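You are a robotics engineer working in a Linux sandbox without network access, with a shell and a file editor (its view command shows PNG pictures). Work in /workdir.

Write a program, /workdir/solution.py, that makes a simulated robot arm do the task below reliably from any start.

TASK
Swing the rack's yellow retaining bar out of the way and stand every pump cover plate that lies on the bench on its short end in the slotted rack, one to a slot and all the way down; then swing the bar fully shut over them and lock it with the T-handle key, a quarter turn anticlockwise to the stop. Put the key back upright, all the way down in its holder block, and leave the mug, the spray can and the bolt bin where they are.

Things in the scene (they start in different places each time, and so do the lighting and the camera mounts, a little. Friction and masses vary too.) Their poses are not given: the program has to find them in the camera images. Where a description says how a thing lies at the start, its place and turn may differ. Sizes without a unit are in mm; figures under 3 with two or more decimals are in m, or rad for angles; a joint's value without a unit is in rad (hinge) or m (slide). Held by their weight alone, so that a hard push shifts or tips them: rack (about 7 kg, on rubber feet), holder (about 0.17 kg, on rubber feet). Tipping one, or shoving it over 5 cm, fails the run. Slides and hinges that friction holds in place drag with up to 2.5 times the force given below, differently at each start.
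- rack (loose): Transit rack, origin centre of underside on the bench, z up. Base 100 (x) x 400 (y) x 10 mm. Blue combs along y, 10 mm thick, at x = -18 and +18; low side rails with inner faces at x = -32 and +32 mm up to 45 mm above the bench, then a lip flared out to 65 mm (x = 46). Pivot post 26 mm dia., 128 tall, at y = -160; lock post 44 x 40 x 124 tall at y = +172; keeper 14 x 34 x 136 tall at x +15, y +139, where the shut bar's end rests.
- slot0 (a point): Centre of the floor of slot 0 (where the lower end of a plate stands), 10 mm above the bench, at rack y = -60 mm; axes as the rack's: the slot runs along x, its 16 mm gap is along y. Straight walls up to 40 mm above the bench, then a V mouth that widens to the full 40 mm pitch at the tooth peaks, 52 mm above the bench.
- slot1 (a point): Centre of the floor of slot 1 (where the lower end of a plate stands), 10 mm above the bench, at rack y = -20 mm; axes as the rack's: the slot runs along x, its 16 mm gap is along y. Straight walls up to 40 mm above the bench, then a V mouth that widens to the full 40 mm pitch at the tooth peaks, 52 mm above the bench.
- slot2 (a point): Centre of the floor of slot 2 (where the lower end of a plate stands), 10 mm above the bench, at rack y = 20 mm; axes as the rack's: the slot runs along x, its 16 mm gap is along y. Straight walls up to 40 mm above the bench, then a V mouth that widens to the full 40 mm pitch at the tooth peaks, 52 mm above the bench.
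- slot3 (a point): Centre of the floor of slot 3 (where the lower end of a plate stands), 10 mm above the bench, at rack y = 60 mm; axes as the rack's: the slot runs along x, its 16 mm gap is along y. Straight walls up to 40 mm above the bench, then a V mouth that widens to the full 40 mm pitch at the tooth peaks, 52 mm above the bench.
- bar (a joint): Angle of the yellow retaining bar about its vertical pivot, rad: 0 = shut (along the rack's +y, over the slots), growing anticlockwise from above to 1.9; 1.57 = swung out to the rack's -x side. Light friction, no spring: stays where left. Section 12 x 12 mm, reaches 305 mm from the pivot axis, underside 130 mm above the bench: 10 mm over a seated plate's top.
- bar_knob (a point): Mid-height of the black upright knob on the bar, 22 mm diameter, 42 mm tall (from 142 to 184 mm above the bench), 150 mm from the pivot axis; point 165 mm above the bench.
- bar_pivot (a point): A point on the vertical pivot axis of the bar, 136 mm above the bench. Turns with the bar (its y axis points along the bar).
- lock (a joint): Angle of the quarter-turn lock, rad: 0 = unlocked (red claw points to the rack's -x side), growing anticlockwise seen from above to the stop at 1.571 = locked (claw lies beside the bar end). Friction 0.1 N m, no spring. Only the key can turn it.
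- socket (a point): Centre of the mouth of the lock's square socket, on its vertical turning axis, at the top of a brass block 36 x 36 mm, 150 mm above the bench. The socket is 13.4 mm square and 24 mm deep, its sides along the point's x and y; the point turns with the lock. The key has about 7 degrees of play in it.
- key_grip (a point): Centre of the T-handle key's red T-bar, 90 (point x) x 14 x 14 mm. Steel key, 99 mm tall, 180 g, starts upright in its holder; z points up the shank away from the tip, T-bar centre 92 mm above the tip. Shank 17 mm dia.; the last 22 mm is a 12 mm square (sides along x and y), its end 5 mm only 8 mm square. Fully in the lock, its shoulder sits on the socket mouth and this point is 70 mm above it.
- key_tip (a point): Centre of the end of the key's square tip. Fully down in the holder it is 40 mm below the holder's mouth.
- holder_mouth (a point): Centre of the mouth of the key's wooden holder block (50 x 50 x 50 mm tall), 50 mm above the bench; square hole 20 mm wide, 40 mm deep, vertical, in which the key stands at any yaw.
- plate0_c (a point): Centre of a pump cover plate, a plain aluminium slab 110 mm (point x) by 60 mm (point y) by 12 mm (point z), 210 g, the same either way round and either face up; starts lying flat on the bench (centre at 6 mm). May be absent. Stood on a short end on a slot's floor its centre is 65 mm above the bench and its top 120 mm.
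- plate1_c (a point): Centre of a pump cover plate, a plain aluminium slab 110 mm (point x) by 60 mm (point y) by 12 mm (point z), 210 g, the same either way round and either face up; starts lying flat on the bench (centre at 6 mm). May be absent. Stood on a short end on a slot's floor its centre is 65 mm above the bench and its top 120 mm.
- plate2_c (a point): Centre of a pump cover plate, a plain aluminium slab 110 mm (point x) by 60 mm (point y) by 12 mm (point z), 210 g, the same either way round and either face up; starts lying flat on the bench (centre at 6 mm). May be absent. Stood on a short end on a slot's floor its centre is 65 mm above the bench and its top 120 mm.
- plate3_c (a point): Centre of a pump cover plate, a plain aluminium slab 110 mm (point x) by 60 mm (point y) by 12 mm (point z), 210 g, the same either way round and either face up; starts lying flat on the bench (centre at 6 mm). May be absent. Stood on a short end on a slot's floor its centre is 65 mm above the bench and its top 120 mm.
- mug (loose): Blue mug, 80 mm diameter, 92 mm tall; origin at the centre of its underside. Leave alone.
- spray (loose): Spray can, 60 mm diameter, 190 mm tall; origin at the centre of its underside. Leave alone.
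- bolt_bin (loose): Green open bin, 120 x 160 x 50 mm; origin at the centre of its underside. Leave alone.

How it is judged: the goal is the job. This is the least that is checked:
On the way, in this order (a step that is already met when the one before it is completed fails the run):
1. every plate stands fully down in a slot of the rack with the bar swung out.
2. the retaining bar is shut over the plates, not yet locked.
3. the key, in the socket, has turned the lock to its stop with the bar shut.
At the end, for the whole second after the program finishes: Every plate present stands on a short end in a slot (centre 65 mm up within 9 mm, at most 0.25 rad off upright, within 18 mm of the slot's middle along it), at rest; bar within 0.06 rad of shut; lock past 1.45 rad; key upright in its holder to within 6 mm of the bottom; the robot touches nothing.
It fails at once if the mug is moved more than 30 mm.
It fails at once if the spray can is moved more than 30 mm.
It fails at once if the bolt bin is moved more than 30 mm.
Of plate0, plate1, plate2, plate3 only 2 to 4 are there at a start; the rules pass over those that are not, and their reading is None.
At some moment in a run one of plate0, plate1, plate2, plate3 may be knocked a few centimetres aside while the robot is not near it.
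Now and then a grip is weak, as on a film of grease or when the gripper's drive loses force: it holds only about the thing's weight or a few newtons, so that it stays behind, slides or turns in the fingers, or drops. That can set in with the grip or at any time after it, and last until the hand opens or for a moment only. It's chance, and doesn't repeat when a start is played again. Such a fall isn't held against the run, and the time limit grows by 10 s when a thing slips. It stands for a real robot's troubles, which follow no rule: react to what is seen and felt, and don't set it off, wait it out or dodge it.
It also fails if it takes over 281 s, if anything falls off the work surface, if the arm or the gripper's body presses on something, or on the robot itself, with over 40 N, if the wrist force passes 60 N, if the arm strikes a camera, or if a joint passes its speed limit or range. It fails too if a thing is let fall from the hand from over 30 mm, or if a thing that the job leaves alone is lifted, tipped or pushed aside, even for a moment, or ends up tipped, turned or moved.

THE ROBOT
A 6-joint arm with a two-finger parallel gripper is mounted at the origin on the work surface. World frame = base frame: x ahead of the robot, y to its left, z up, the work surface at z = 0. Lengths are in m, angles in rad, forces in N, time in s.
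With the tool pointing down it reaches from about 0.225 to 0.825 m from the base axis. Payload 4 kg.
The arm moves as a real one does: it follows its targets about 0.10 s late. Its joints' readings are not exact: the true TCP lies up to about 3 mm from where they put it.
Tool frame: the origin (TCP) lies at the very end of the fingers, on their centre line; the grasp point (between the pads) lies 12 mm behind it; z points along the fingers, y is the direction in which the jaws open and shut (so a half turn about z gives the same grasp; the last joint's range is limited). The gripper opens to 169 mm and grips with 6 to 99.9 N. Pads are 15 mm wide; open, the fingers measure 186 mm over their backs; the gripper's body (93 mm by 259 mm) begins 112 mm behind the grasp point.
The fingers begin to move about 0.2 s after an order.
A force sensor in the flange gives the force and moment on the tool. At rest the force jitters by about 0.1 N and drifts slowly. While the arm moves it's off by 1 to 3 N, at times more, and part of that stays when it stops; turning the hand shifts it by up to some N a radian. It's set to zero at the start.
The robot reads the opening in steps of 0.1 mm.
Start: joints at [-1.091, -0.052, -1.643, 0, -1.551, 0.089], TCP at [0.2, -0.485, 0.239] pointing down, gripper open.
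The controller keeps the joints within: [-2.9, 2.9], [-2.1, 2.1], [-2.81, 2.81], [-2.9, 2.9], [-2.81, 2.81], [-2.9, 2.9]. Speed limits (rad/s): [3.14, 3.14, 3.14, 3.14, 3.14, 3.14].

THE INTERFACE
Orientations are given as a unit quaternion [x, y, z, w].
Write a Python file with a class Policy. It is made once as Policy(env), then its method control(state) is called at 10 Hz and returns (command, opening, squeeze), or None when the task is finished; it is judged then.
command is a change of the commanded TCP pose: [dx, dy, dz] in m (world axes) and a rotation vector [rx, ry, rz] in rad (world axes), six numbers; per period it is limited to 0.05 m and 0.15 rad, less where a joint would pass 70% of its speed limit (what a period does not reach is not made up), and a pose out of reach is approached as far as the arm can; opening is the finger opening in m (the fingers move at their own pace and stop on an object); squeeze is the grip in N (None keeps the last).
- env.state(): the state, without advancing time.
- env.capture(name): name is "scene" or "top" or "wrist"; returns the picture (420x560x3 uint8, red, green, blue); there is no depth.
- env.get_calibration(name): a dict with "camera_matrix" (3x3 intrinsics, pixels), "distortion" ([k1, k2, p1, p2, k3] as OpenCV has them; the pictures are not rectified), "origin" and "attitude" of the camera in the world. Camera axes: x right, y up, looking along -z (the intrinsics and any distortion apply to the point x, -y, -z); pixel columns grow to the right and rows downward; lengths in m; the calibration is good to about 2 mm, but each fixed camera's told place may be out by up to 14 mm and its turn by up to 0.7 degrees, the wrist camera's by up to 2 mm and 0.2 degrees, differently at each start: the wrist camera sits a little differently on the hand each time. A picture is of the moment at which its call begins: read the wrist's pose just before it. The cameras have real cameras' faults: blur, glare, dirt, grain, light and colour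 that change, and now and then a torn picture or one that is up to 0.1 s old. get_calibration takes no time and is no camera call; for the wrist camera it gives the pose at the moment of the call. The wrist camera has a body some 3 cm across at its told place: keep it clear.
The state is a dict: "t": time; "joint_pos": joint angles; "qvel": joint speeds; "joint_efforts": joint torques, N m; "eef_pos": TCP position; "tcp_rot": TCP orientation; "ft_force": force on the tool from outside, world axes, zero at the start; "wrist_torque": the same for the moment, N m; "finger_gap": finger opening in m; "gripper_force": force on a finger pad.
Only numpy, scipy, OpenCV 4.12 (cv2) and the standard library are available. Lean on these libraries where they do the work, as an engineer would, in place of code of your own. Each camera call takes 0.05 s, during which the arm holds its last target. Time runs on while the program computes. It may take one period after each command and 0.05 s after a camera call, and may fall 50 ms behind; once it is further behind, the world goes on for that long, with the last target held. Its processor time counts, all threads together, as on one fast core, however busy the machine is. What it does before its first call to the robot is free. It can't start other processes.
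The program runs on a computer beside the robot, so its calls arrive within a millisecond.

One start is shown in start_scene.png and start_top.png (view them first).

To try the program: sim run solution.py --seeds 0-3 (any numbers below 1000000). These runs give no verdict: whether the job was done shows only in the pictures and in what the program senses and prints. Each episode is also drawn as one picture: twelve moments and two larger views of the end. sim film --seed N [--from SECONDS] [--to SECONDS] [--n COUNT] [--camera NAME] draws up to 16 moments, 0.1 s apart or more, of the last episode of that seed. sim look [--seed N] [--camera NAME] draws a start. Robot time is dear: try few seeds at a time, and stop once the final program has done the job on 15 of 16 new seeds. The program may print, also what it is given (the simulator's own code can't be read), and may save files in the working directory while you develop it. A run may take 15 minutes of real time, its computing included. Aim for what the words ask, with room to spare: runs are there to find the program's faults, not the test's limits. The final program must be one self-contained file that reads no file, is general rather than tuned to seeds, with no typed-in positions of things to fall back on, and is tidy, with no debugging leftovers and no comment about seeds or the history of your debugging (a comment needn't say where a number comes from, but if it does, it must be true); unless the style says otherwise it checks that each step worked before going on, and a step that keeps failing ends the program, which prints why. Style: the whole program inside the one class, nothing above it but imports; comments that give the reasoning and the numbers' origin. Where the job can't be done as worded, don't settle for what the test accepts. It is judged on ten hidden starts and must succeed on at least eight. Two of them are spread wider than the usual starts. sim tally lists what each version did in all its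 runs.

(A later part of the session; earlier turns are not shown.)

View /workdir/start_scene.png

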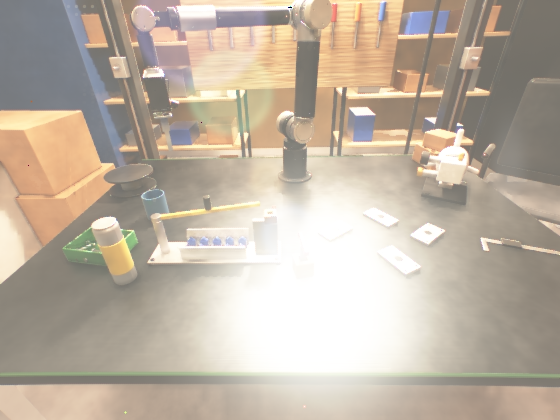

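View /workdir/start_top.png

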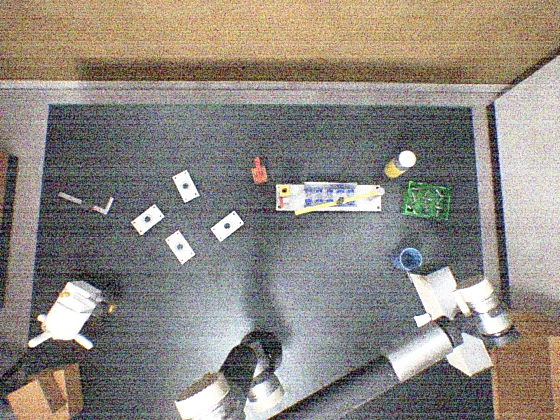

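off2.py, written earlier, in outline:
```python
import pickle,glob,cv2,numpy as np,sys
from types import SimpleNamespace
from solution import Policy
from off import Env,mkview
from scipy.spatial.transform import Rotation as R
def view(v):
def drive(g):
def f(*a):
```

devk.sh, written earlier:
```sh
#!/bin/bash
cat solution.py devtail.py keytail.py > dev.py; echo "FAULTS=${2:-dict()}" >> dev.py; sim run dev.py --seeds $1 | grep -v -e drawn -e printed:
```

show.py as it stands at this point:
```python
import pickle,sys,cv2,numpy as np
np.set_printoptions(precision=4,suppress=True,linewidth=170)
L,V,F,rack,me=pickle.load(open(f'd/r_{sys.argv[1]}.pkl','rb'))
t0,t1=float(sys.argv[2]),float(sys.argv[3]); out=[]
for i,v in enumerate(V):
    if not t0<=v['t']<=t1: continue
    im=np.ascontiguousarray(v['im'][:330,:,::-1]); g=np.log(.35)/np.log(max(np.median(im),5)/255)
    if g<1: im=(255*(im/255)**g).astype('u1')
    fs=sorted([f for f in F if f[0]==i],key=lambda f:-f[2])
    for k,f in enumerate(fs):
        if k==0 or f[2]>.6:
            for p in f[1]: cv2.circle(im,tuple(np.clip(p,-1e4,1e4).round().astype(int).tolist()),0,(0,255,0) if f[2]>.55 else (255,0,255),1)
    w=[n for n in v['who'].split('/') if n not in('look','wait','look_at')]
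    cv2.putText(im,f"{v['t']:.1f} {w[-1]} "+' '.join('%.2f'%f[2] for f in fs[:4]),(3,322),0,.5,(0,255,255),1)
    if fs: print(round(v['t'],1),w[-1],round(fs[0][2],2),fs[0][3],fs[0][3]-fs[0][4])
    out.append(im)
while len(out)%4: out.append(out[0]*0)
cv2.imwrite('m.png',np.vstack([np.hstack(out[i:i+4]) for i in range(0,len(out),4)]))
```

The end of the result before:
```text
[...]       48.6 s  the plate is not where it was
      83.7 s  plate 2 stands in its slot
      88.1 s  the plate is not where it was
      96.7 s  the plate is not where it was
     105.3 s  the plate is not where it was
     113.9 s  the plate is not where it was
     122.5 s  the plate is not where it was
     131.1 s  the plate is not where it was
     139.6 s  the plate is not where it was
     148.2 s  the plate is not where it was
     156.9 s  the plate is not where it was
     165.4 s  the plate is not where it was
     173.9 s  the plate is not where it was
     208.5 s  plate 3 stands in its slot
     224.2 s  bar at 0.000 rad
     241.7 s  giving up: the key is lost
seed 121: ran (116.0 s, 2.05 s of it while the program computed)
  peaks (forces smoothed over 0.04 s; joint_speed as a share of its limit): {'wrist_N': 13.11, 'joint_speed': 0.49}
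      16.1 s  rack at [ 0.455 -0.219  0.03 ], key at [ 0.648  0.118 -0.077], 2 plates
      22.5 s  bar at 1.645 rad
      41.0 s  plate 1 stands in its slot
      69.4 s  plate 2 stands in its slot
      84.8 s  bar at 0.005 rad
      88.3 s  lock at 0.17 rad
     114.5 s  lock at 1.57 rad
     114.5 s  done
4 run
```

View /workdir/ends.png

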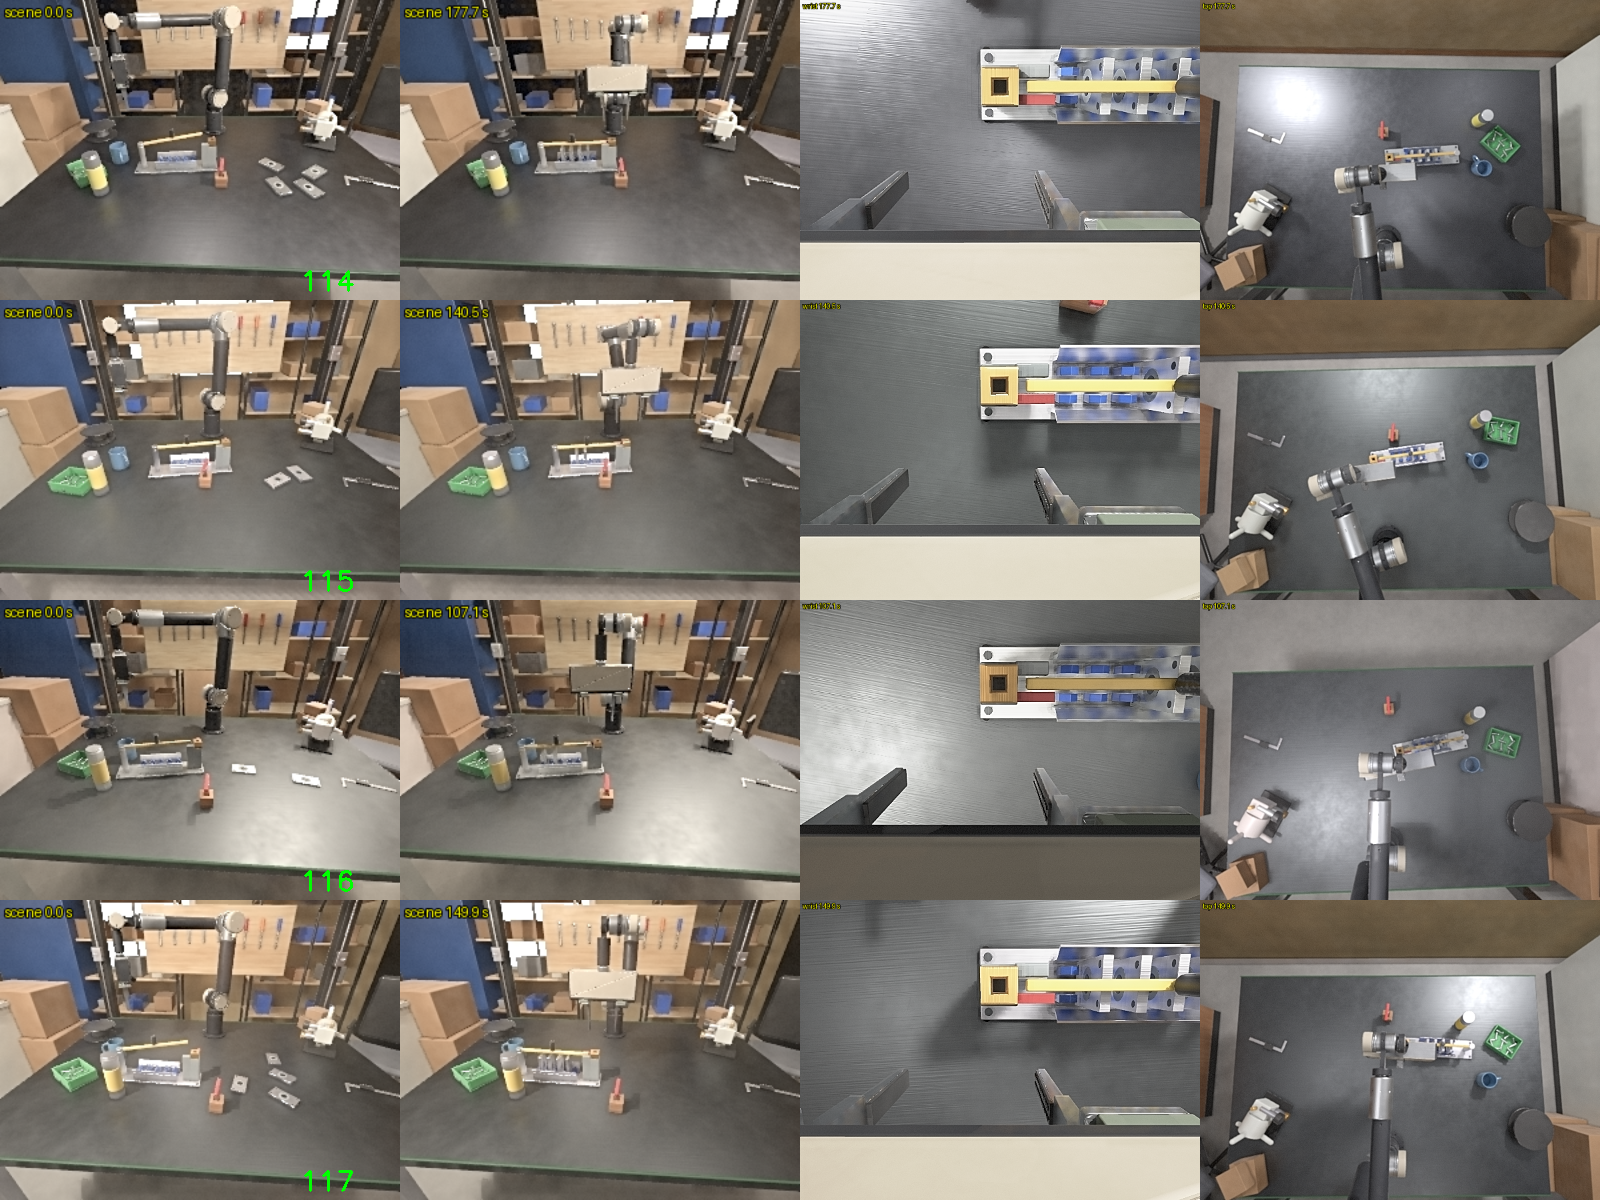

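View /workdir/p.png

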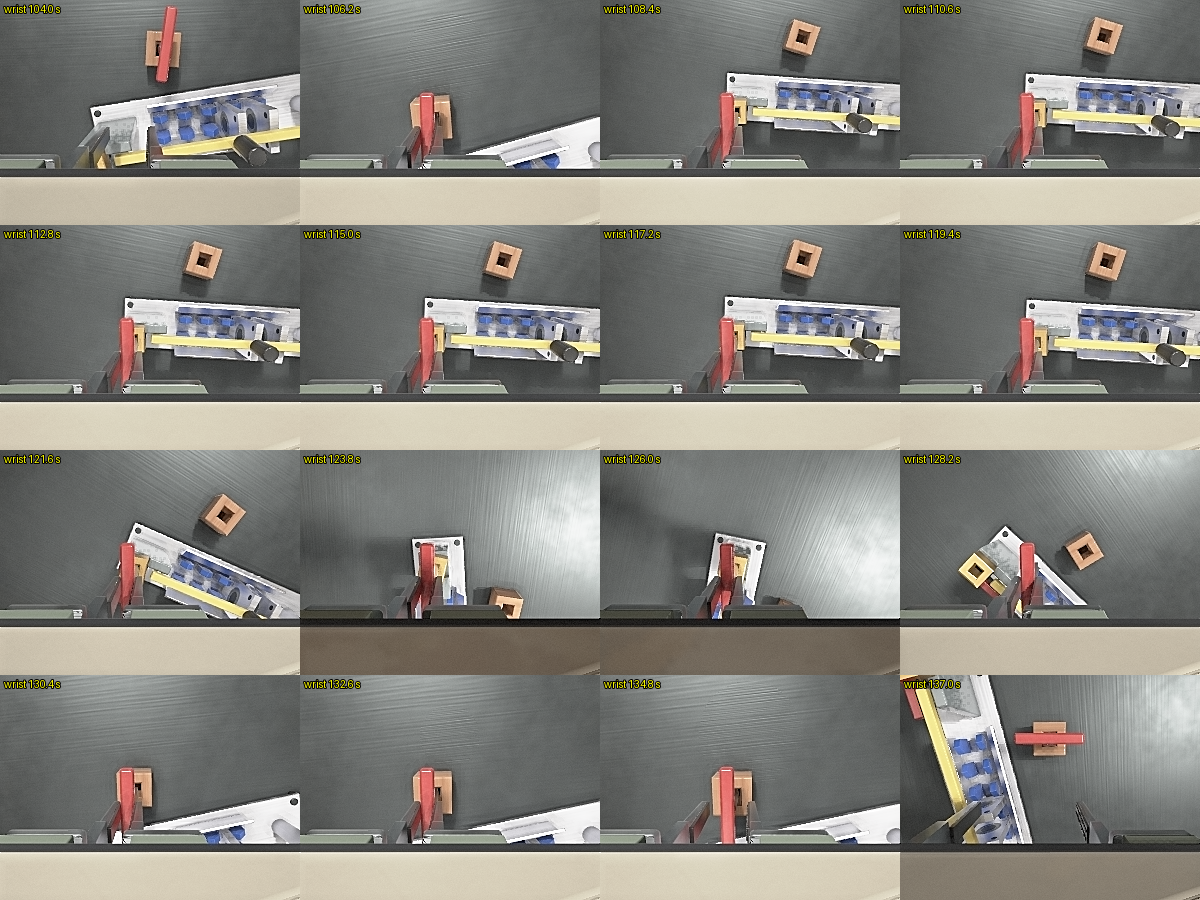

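```bash
cd /workdir && cp $(ls -t pics/film_*_120.png | head -1) f.png; sim film --seed 120 --from 84 --to 99 --n 16 --camera wrist; cp $(ls -t pics/part_*_120.png | head -1) p.png;  sim film --seed 120 --from 224 --to 242 --n 16 --camera wrist; cp $(ls -t pics/part_*_120.png | head -1) p2.png
```

View /workdir/f.png

View /workdir/p.png

View /workdir/p2.png

```text
picture: /workdir/pics/part_7_120.png
picture: /workdir/pics/part_8_120.png
```

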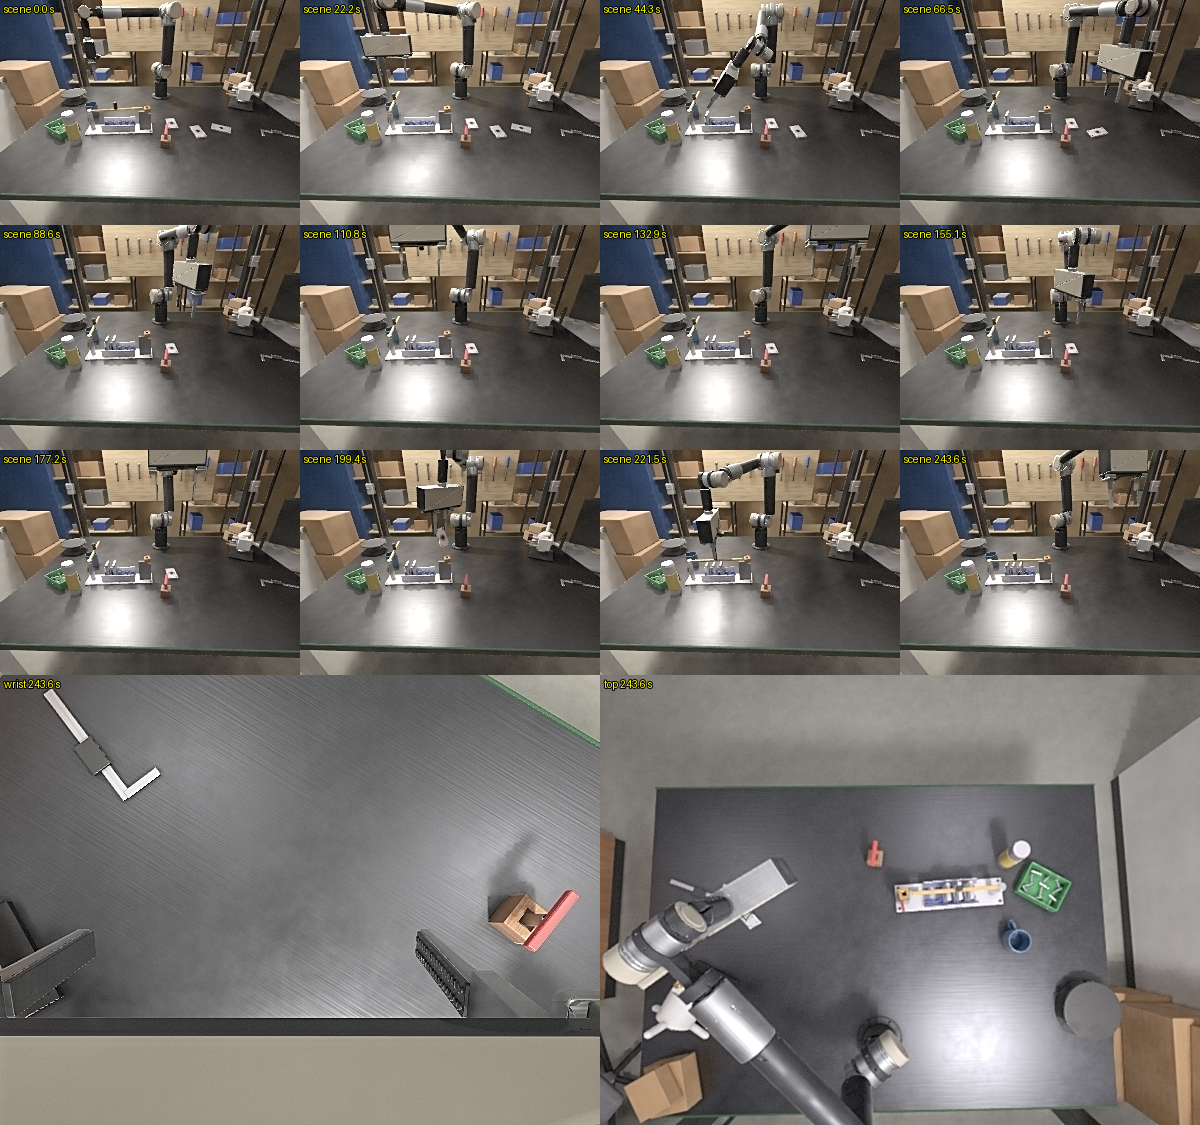

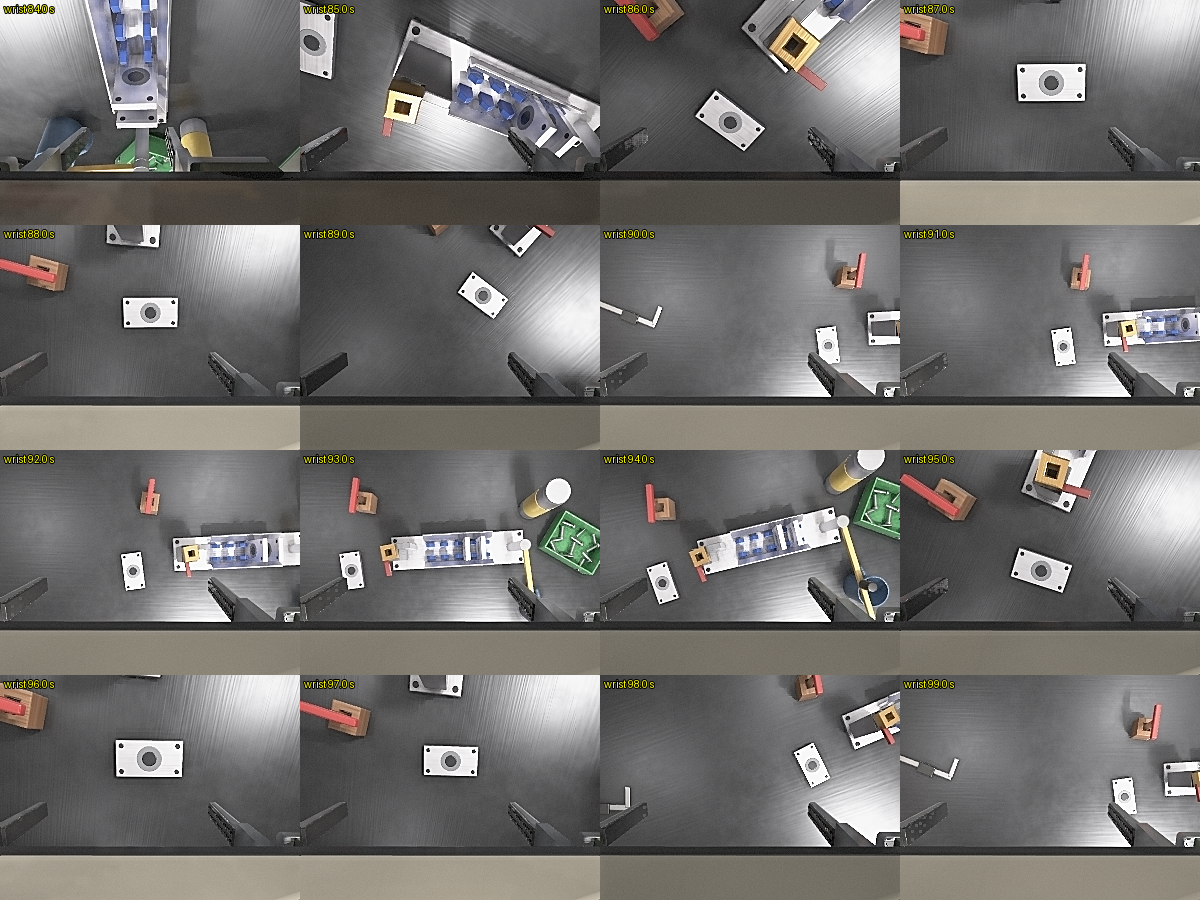

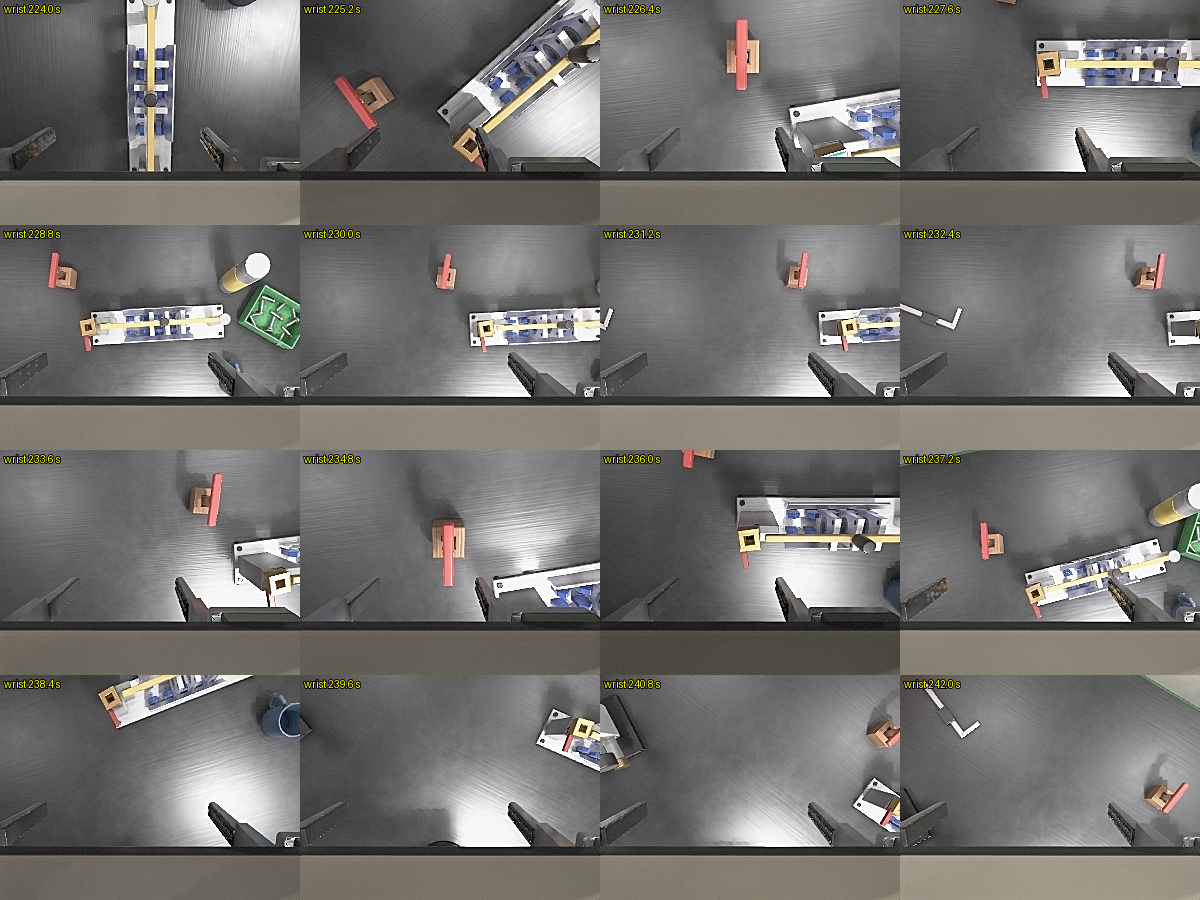

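```bash
cd /workdir && cat > keytail.py <<'E'
def _run(s):
    s.wake()
    yield from s.find_everything()
    for spot in s.plates:
        for d,a in ((.36,.08),(.45,.1)):
            v=yield from s.look_at([*spot[:2],.012],s.nearest_yaw(spot[2]+np.pi/2,spot[:2],np.pi),d,ahead=a); s.find_plates([v],around=spot)
    for again in (0,1):
        v=yield from s.look_at([*s.holder[:2],.109],s.nearest_yaw(s.holder[2],s.holder[:2],np.pi),.29,-.2*again,.2*again)
        s.measure_holder(v); print(s.find_tbars([v],.109,around=s.holder))
    print((yield from s.measure_lock()))
Policy.run=_run
E
./devk.sh 120 | tee o.txt; python3 show.py $(grep -o 'log [0-9]*' o.txt | cut -c5-) 0 100
```

View /workdir/m.png

```text
seed 120: ran (32.03 s, 1.93 s of it while the program computed)
  peaks (forces smoothed over 0.04 s; joint_speed as a share of its limit): {'wrist_N': 2.88, 'joint_speed': 0.46}
      16.2 s  rack at [ 0.521 -0.267  0.057], key at [0.66  0.006 3.002], 3 plates
    []
    []
    (array([ 0.50948375, -0.09443268,  0.17737239]), np.float64(0.1200467959142089))
      30.6 s  done
    log 366110 mount [-0.0007  0.0009  0.0005]
1 run
1.9 survey 0.98 [0.6599 0.0063 3.0018 0.     1.4468] [-0.0014  0.0002  0.0348  0.      0.4468]
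3.5 survey 0.82 [0.4523 0.0847 0.1431 0.     0.9185] [-0.0019 -0.0001 -0.0314  0.     -0.0815]
5.0 survey 0.99 [ 0.5307  0.2486  0.2157 -0.      0.3691] [ 0.0011 -0.0041  0.0411 -0.     -0.6309]
6.2 survey 1.0 [ 0.6576  0.0179  2.9981 -0.      0.427 ] [-0.0001  0.005   0.0311 -0.     -0.573 ]
7.7 survey 0.61 [0.4581 0.0594 0.1688] [ 0.0037  0.0019 -0.0406]
9.4 survey 0.91 [ 0.4764 -0.2154  1.6243  0.      0.7895] [-0.0016 -0.0026  0.0535  0.     -0.2105]
10.8 survey 0.98 [0.66   0.008  2.9944 0.     1.3895] [-0.0018  0.0022  0.0274  0.      0.3895]
14.2 measure_rack 0.67 [ 0.521  -0.2673  0.0573 -0.0007  0.0009  0.0005] [-0.0008 -0.0012  0.002  -0.0007  0.0009  0.0005]
16.2 measure_rack 0.67 [ 0.521  -0.2673  0.0573 -0.0007  0.0009  0.0005] [-0.0008 -0.0012  0.002  -0.0007  0.0009  0.0005]
Traceback (most recent call last):
  File "/workdir/show.py", line 14, in <module>
    cv2.putText(im,f"{v['t']:.1f} {w[-1]} "+' '.join('%.2f'%f[2] for f in fs[:4]),(3,322),0,.5,(0,255,255),1)
                                   ~^^^^
IndexError: list index out of range
```

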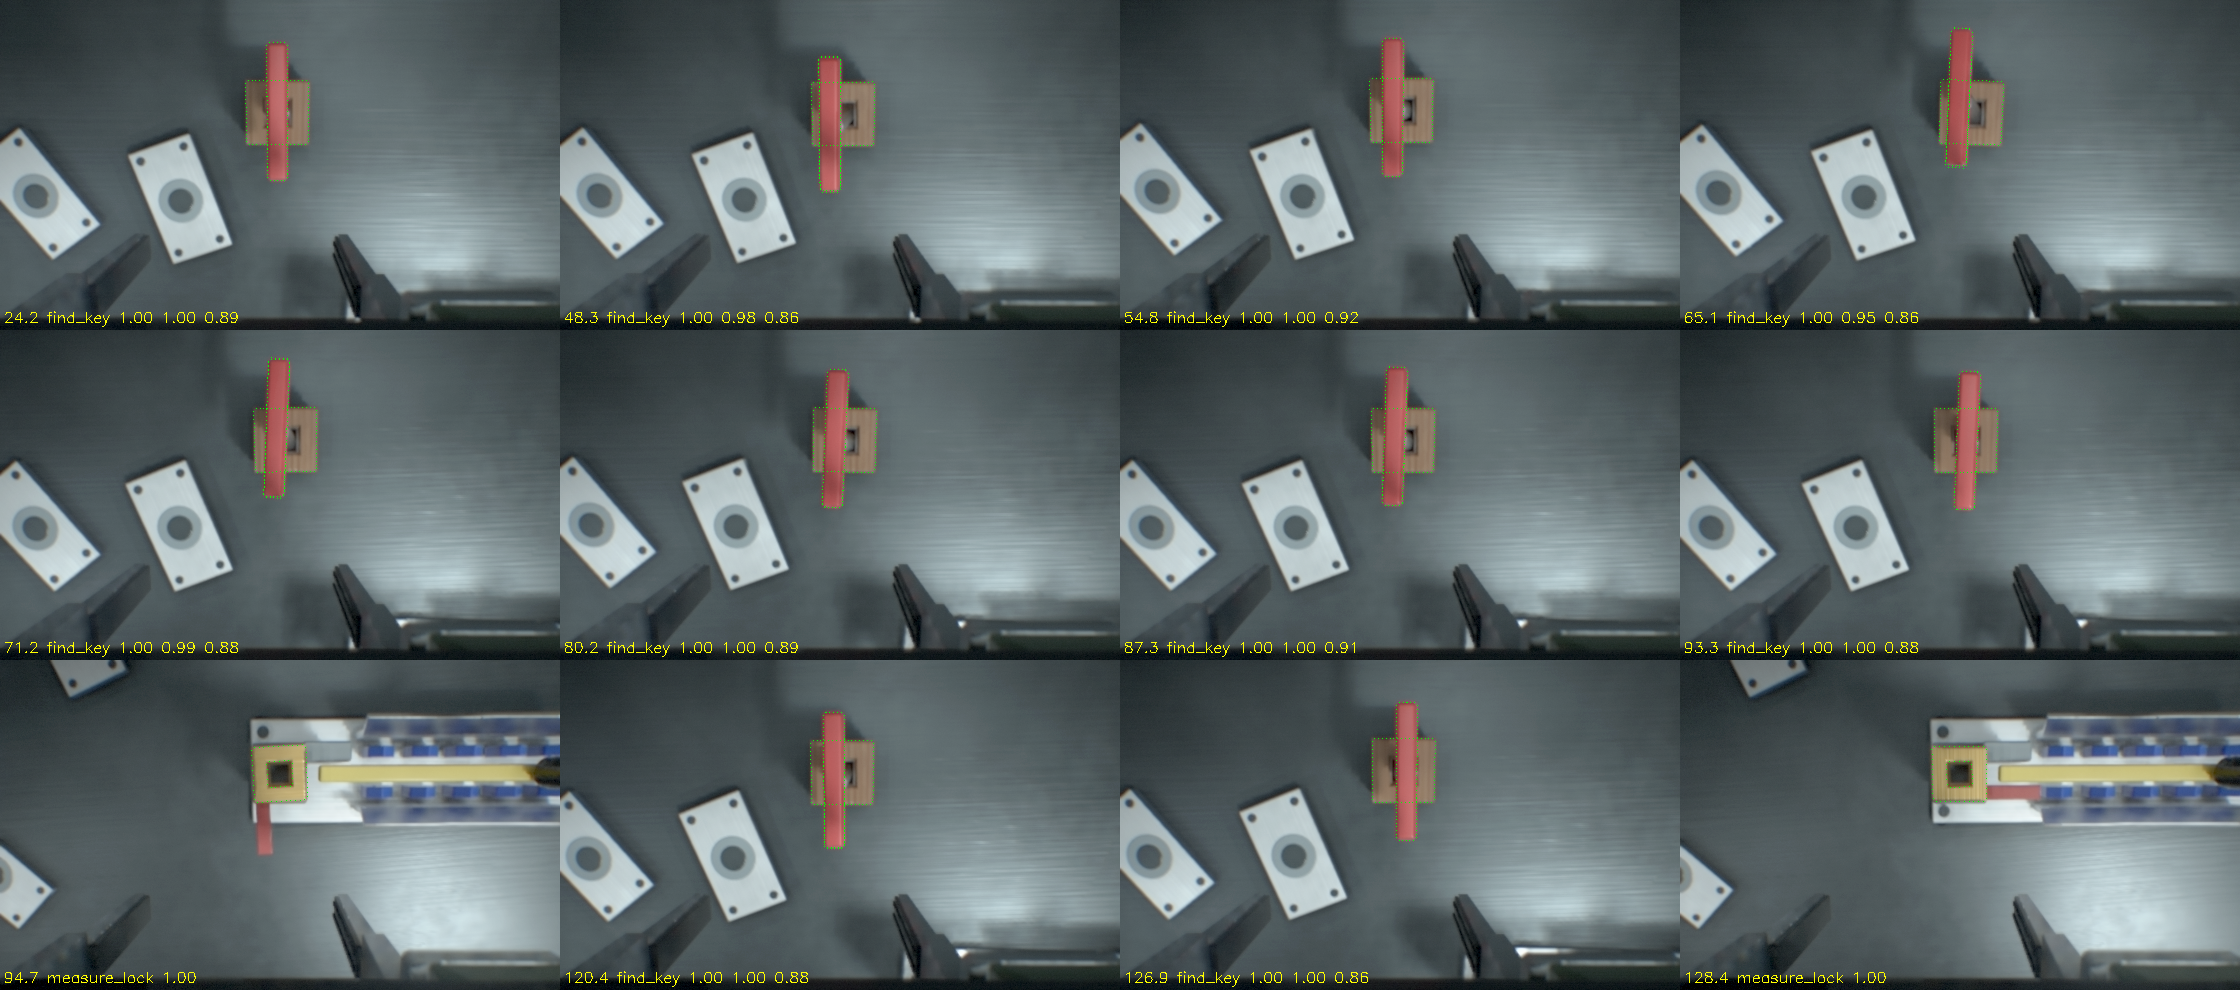

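```bash
cd /workdir && sed -i "s/w=\[n for n in v\['who'\].split('\/') if n not in('look','wait','look_at')\]/w=['-']+[n for n in v['who'].split('\/') if n not in('look','wait','look_at')]/" show.py && python3 show.py 366110 0 100 | tail -9
```

View /workdir/m.png

```text
18.3 - 0.62 [0.4574 0.0572 0.1582] [ 0.0012  0.0011 -0.0512]
19.3 - 0.67 [0.458  0.057  0.1578] [ 0.0018  0.0009 -0.0517]
21.1 - 0.88 [0.5079 0.3533 1.1602] [ 0.0001  0.0029 -0.0964]
22.1 - 0.92 [0.5088 0.3533 1.1463] [ 0.001   0.0029 -0.1103]
24.7 - 0.92 [0.5426 0.205  0.2051] [ 0.0016 -0.0019 -0.0044]
25.7 - 0.85 [0.5426 0.2052 0.194 ] [ 0.0016 -0.0017 -0.0155]
28.0 - 0.89 [0.6581 0.0074 3.003  0.     1.0677] [-0.0018 -0.0018  0.036   0.      0.0677]
29.0 - 0.64 [0.6703 0.0065 1.4251] [0.0013 0.0002 0.0288]
30.6 measure_lock 0.92 [ 0.5095 -0.0944  0.1774] [-0.0017  0.0011  0.06  ]
```

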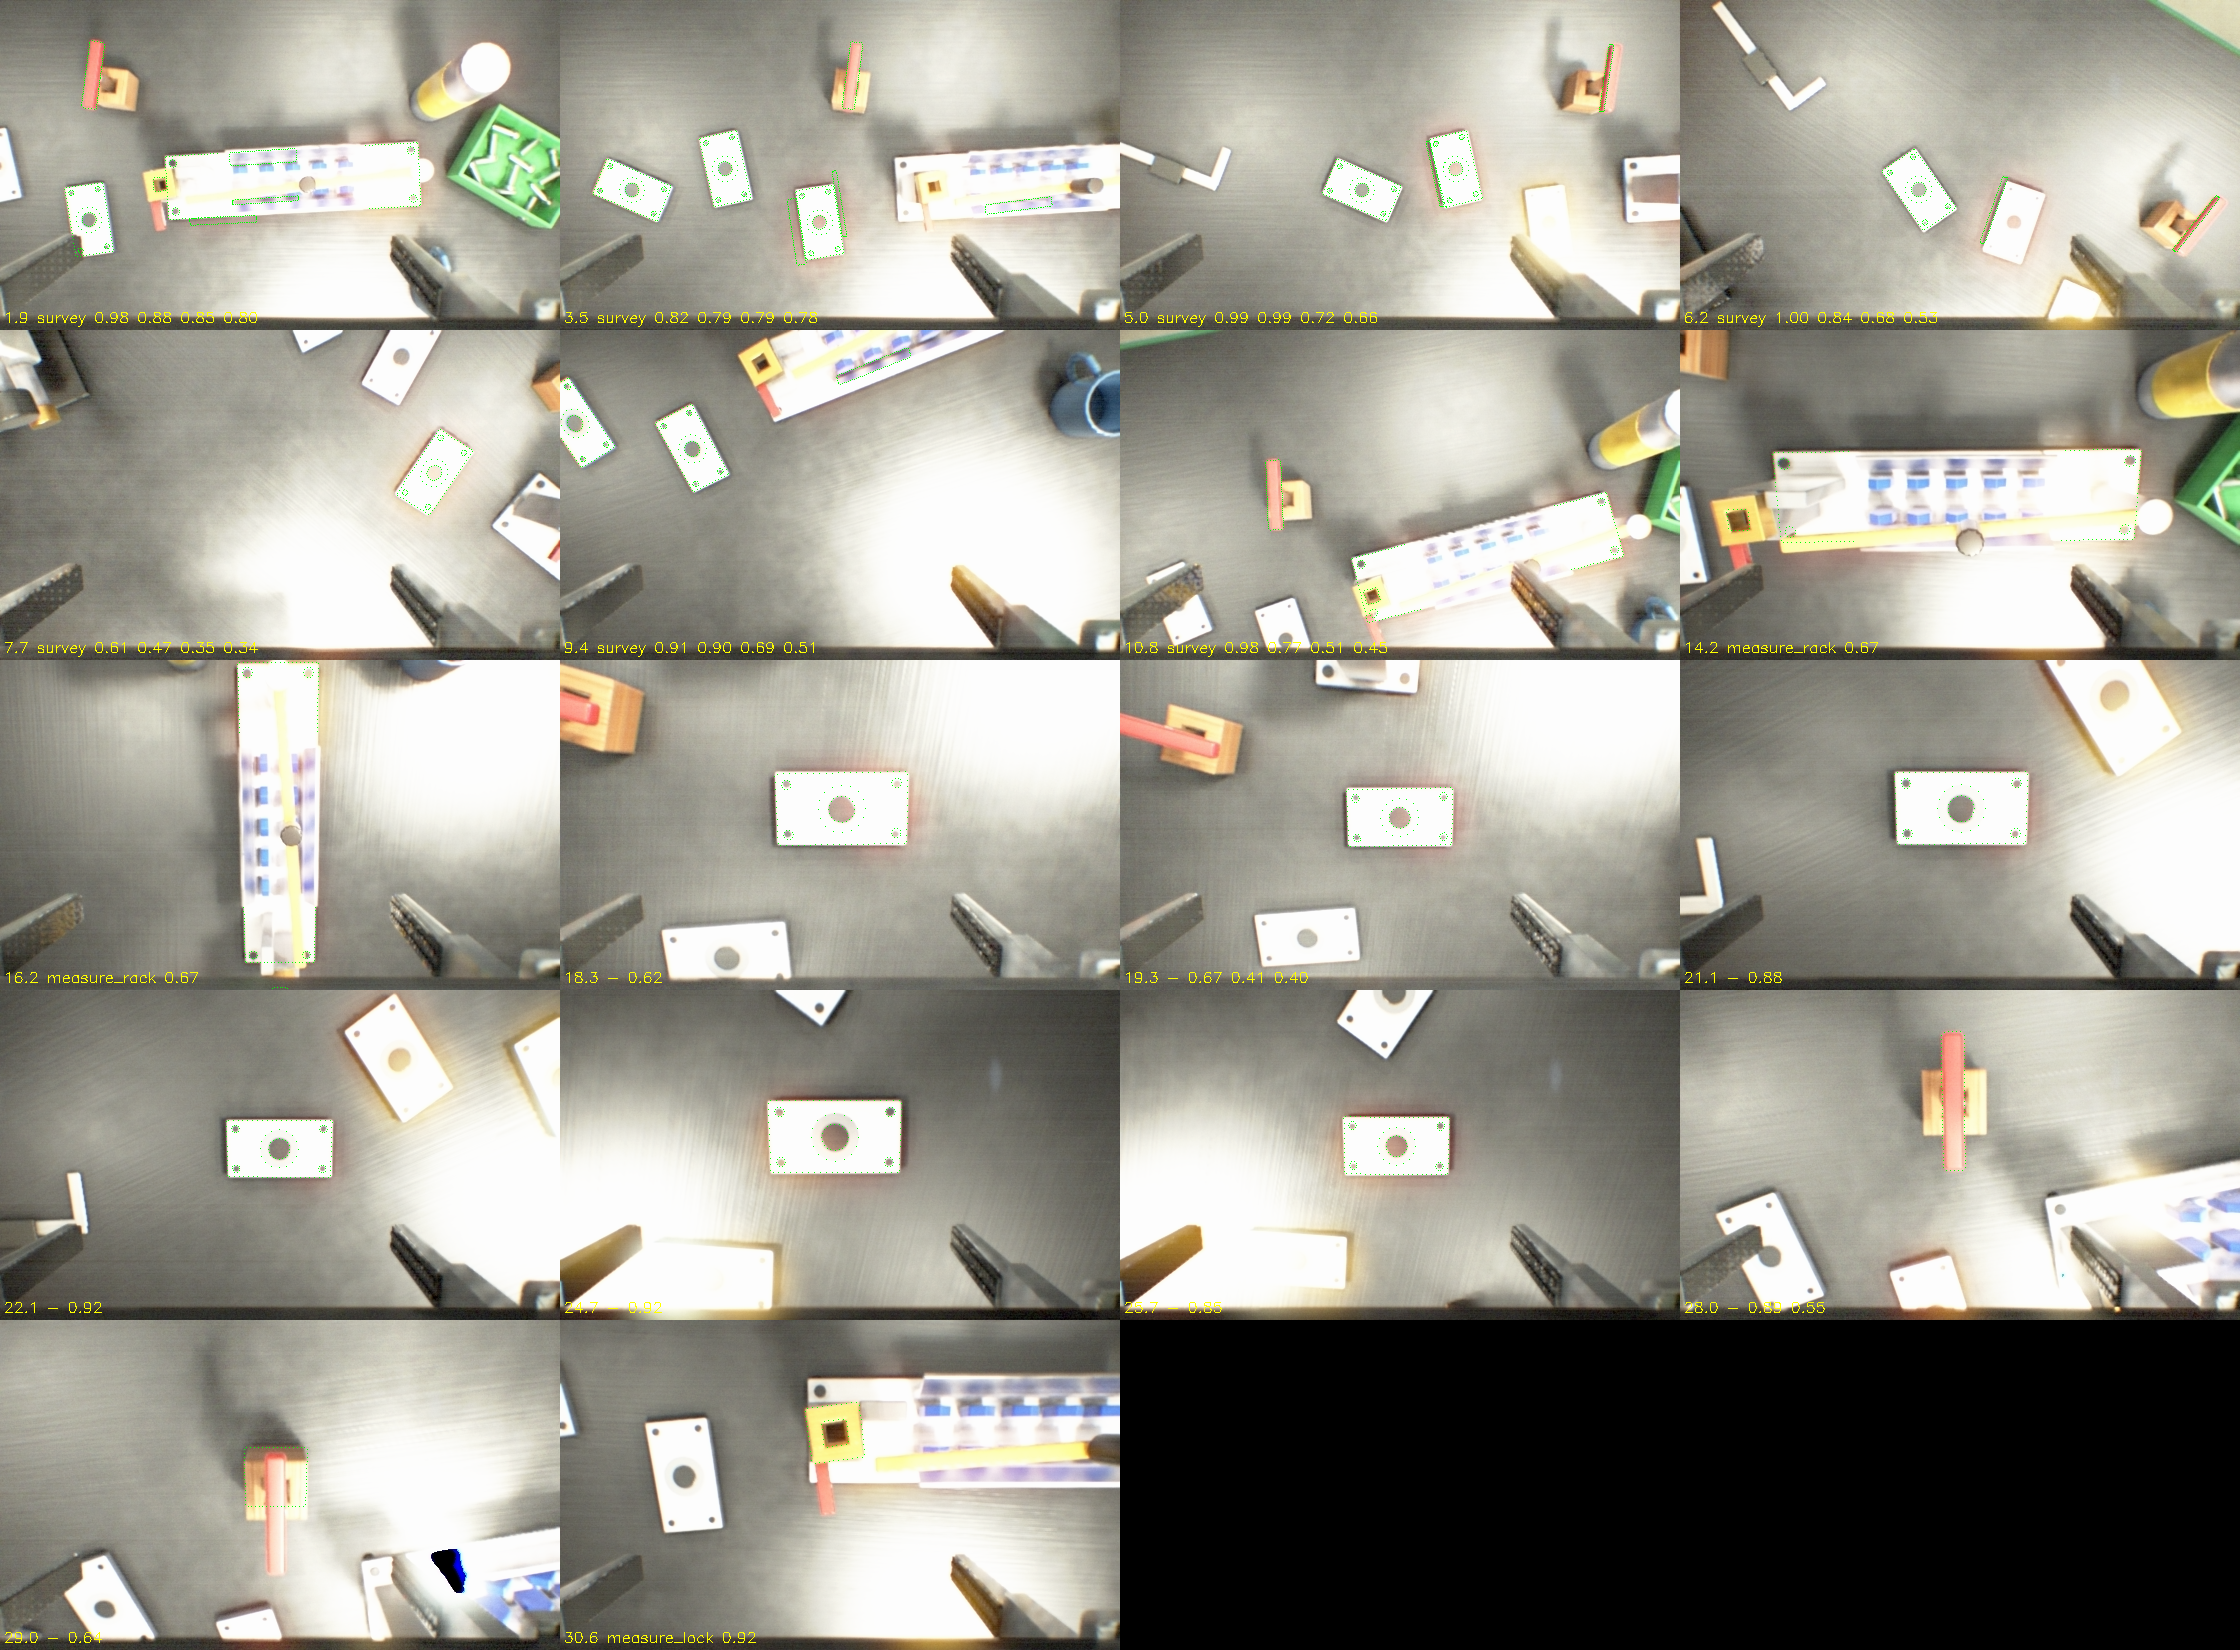

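```bash
cd /workdir && cat > offr.py <<'E'
from off2 import *
np.set_printoptions(precision=2,suppress=True,linewidth=190)
# redness statistics of T-bar candidates, true and false
rows=[]
for fn in sorted(glob.glob('d/r_*')):
    L,V,F,rack,me=pickle.load(open(fn,'rb'));P.rack=rack
    n=7 if any('measure_rack' in v['who'] for v in V[7:9]) else 3
    ws=[view(v) for v in V[:n]]
    key=P.find_tbars(ws,.109)[0]
    for i,v in enumerate(V):
        close='find_key' in v['who'] and 'survey' not in v['who'] or (fn.endswith('366110.pkl') and i in(15,16))
        if not(i<n or close): continue
        w=view(v);ray=w.axes[:,2]; top=.109 if v['origin'][2]<.45 or not close else .227
        c=w.origin-ray*(w.origin[2]-top)/ray[2]
        for spot,sc in P.find([w],[(P.RED,top-.004,P.tbar_template)],.003,np.radians(np.arange(0,180,10)),.55,lambda v_,r:P.fit_tbar(v_,r,top),c if close else None):
            if sc<.5: continue
            line=P.apply(P.frame(spot,top),np.linspace([-.038,0,0],[.038,0,0],20))
            red,grey=P.sample(w,P.RED,line),P.sample(w,P.GREY,line)
            rows.append((np.linalg.norm(spot[:2]-key[:2])<.03,close,fn[4:10],round(v['t']),round(sc,2),round(np.percentile(red,10)),round(red.max()),round(grey.mean())))
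for t in (True,False):
    print(t)
    for r in sorted([r for r in rows if r[0]==t],key=lambda r:r[5]/r[7],reverse=not t)[:22]: print('  ',r[1:],round(r[5]/r[7],2),round(r[5]/max(r[6],1),2))
L,V,F,rack,me=pickle.load(open('d/r_366110.pkl','rb'))
print(V[15]['im'][40:175:15,273],V[16]['im'][140:260:15,275], V[15]['im'][80,255])
E
python3 offr.py
```

```text
True
   (False, '355241', 6, np.float64(0.74), 0, 137, 144) 0.0 0.0
   (True, '366110', 29, np.float64(0.84), 4, 12, 229) 0.02 0.33
   (False, '357595', 5, np.float64(0.9), 5, 82, 228) 0.02 0.06
   (True, '366110', 28, np.float64(0.89), 12, 71, 203) 0.06 0.17
   (False, '366110', 3, np.float64(0.74), 23, 37, 210) 0.11 0.62
   (False, '366110', 11, np.float64(0.93), 30, 46, 206) 0.15 0.65
   (False, '360074', 2, np.float64(0.93), 36, 57, 197) 0.18 0.63
   (False, '355241', 2, np.float64(0.99), 58, 99, 193) 0.3 0.59
   (False, '366110', 2, np.float64(0.98), 61, 85, 187) 0.33 0.72
   (True, '357595', 85, np.float64(0.99), 72, 90, 204) 0.35 0.8
   (False, '368655', 5, np.float64(0.96), 25, 37, 61) 0.41 0.68
   (True, '355241', 112, np.float64(1.0), 90, 96, 181) 0.5 0.94
   (True, '355241', 119, np.float64(1.0), 91, 97, 181) 0.5 0.94
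   (False, '368655', 3, np.float64(1.0), 39, 42, 77) 0.51 0.93
   (False, '355241', 11, np.float64(0.99), 92, 107, 179) 0.51 0.86
   (True, '379368', 163, np.float64(1.0), 98, 123, 175) 0.56 0.8
   (True, '379368', 138, np.float64(1.0), 100, 111, 177) 0.56 0.9
   (False, '355241', 3, np.float64(1.0), 103, 108, 173) 0.6 0.95
   (False, '377382', 3, np.float64(1.0), 43, 55, 71) 0.61 0.78
   (False, '344932', 2, np.float64(0.99), 45, 57, 72) 0.62 0.79
   (False, '379368', 3, np.float64(1.0), 108, 122, 172) 0.63 0.89
   (False, '357595', 2, np.float64(1.0), 91, 118, 140) 0.65 0.77
False
   (True, '357595', 94, np.float64(0.93), 112, 120, 156) 0.72 0.93
   (True, '341632', 101, np.float64(0.57), 4, 8, 24) 0.17 0.5
   (True, '341632', 127, np.float64(0.57), 3, 7, 24) 0.12 0.43
   (False, '357595', 3, np.float64(0.73), 11, 20, 109) 0.1 0.55
   (False, '357595', 2, np.float64(0.66), 8, 16, 112) 0.07 0.5
   (False, '366110', 3, np.float64(0.82), 6, 12, 235) 0.03 0.5
   (False, '366110', 11, np.float64(0.76), 2, 14, 134) 0.01 0.14
   (False, '366110', 2, np.float64(0.82), 3, 6, 230) 0.01 0.5
   (False, '341632', 2, np.float64(0.59), 0, 44, 43) 0.0 0.0
   (False, '341632', 5, np.float64(0.51), 0, 34, 34) 0.0 0.0
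   (False, '355739', 5, np.float64(0.5), 0, 42, 39) 0.0 0.0
   (False, '357595', 2, np.float64(0.56), 0, 102, 119) 0.0 0.0
   (False, '357595', 2, np.float64(0.51), 0, 99, 78) 0.0 0.0
   (False, '357595', 3, np.float64(0.71), 0, 104, 144) 0.0 0.0
   (True, '357595', 96, np.float64(0.85), 0, 12, 132) 0.0 0.0
   (False, '360642', 8, np.float64(0.5), 0, 65, 54) 0.0 0.0
   (False, '377382', 2, np.float64(0.71), 0, 3, 26) 0.0 0.0
   (False, '377382', 3, np.float64(0.63), 0, 3, 20) 0.0 0.0
   (False, '377382', 3, np.float64(0.51), 0, 45, 32) 0.0 0.0
   (False, '377382', 5, np.float64(0.55), 0, 44, 23) 0.0 0.0
   (False, '378367', 13, np.float64(0.52), 0, 52, 37) 0.0 0.0
   (False, '379368', 2, np.float64(0.56), 0, 94, 155) 0.0 0.0
[[197 166 156]
 [252 165 146]
 [253 166 148]
 [253 171 150]
 [252 173 155]
 [253 183 163]
 [252 196 172]
 [253 214 188]
 [253 218 196]] [[253 194 169]
 [253 217 194]
 [253 220 198]
 [253 224 205]
 [252 226 207]
 [253 228 210]
 [252 228 210]
 [253 227 208]] [173 129  98]
```

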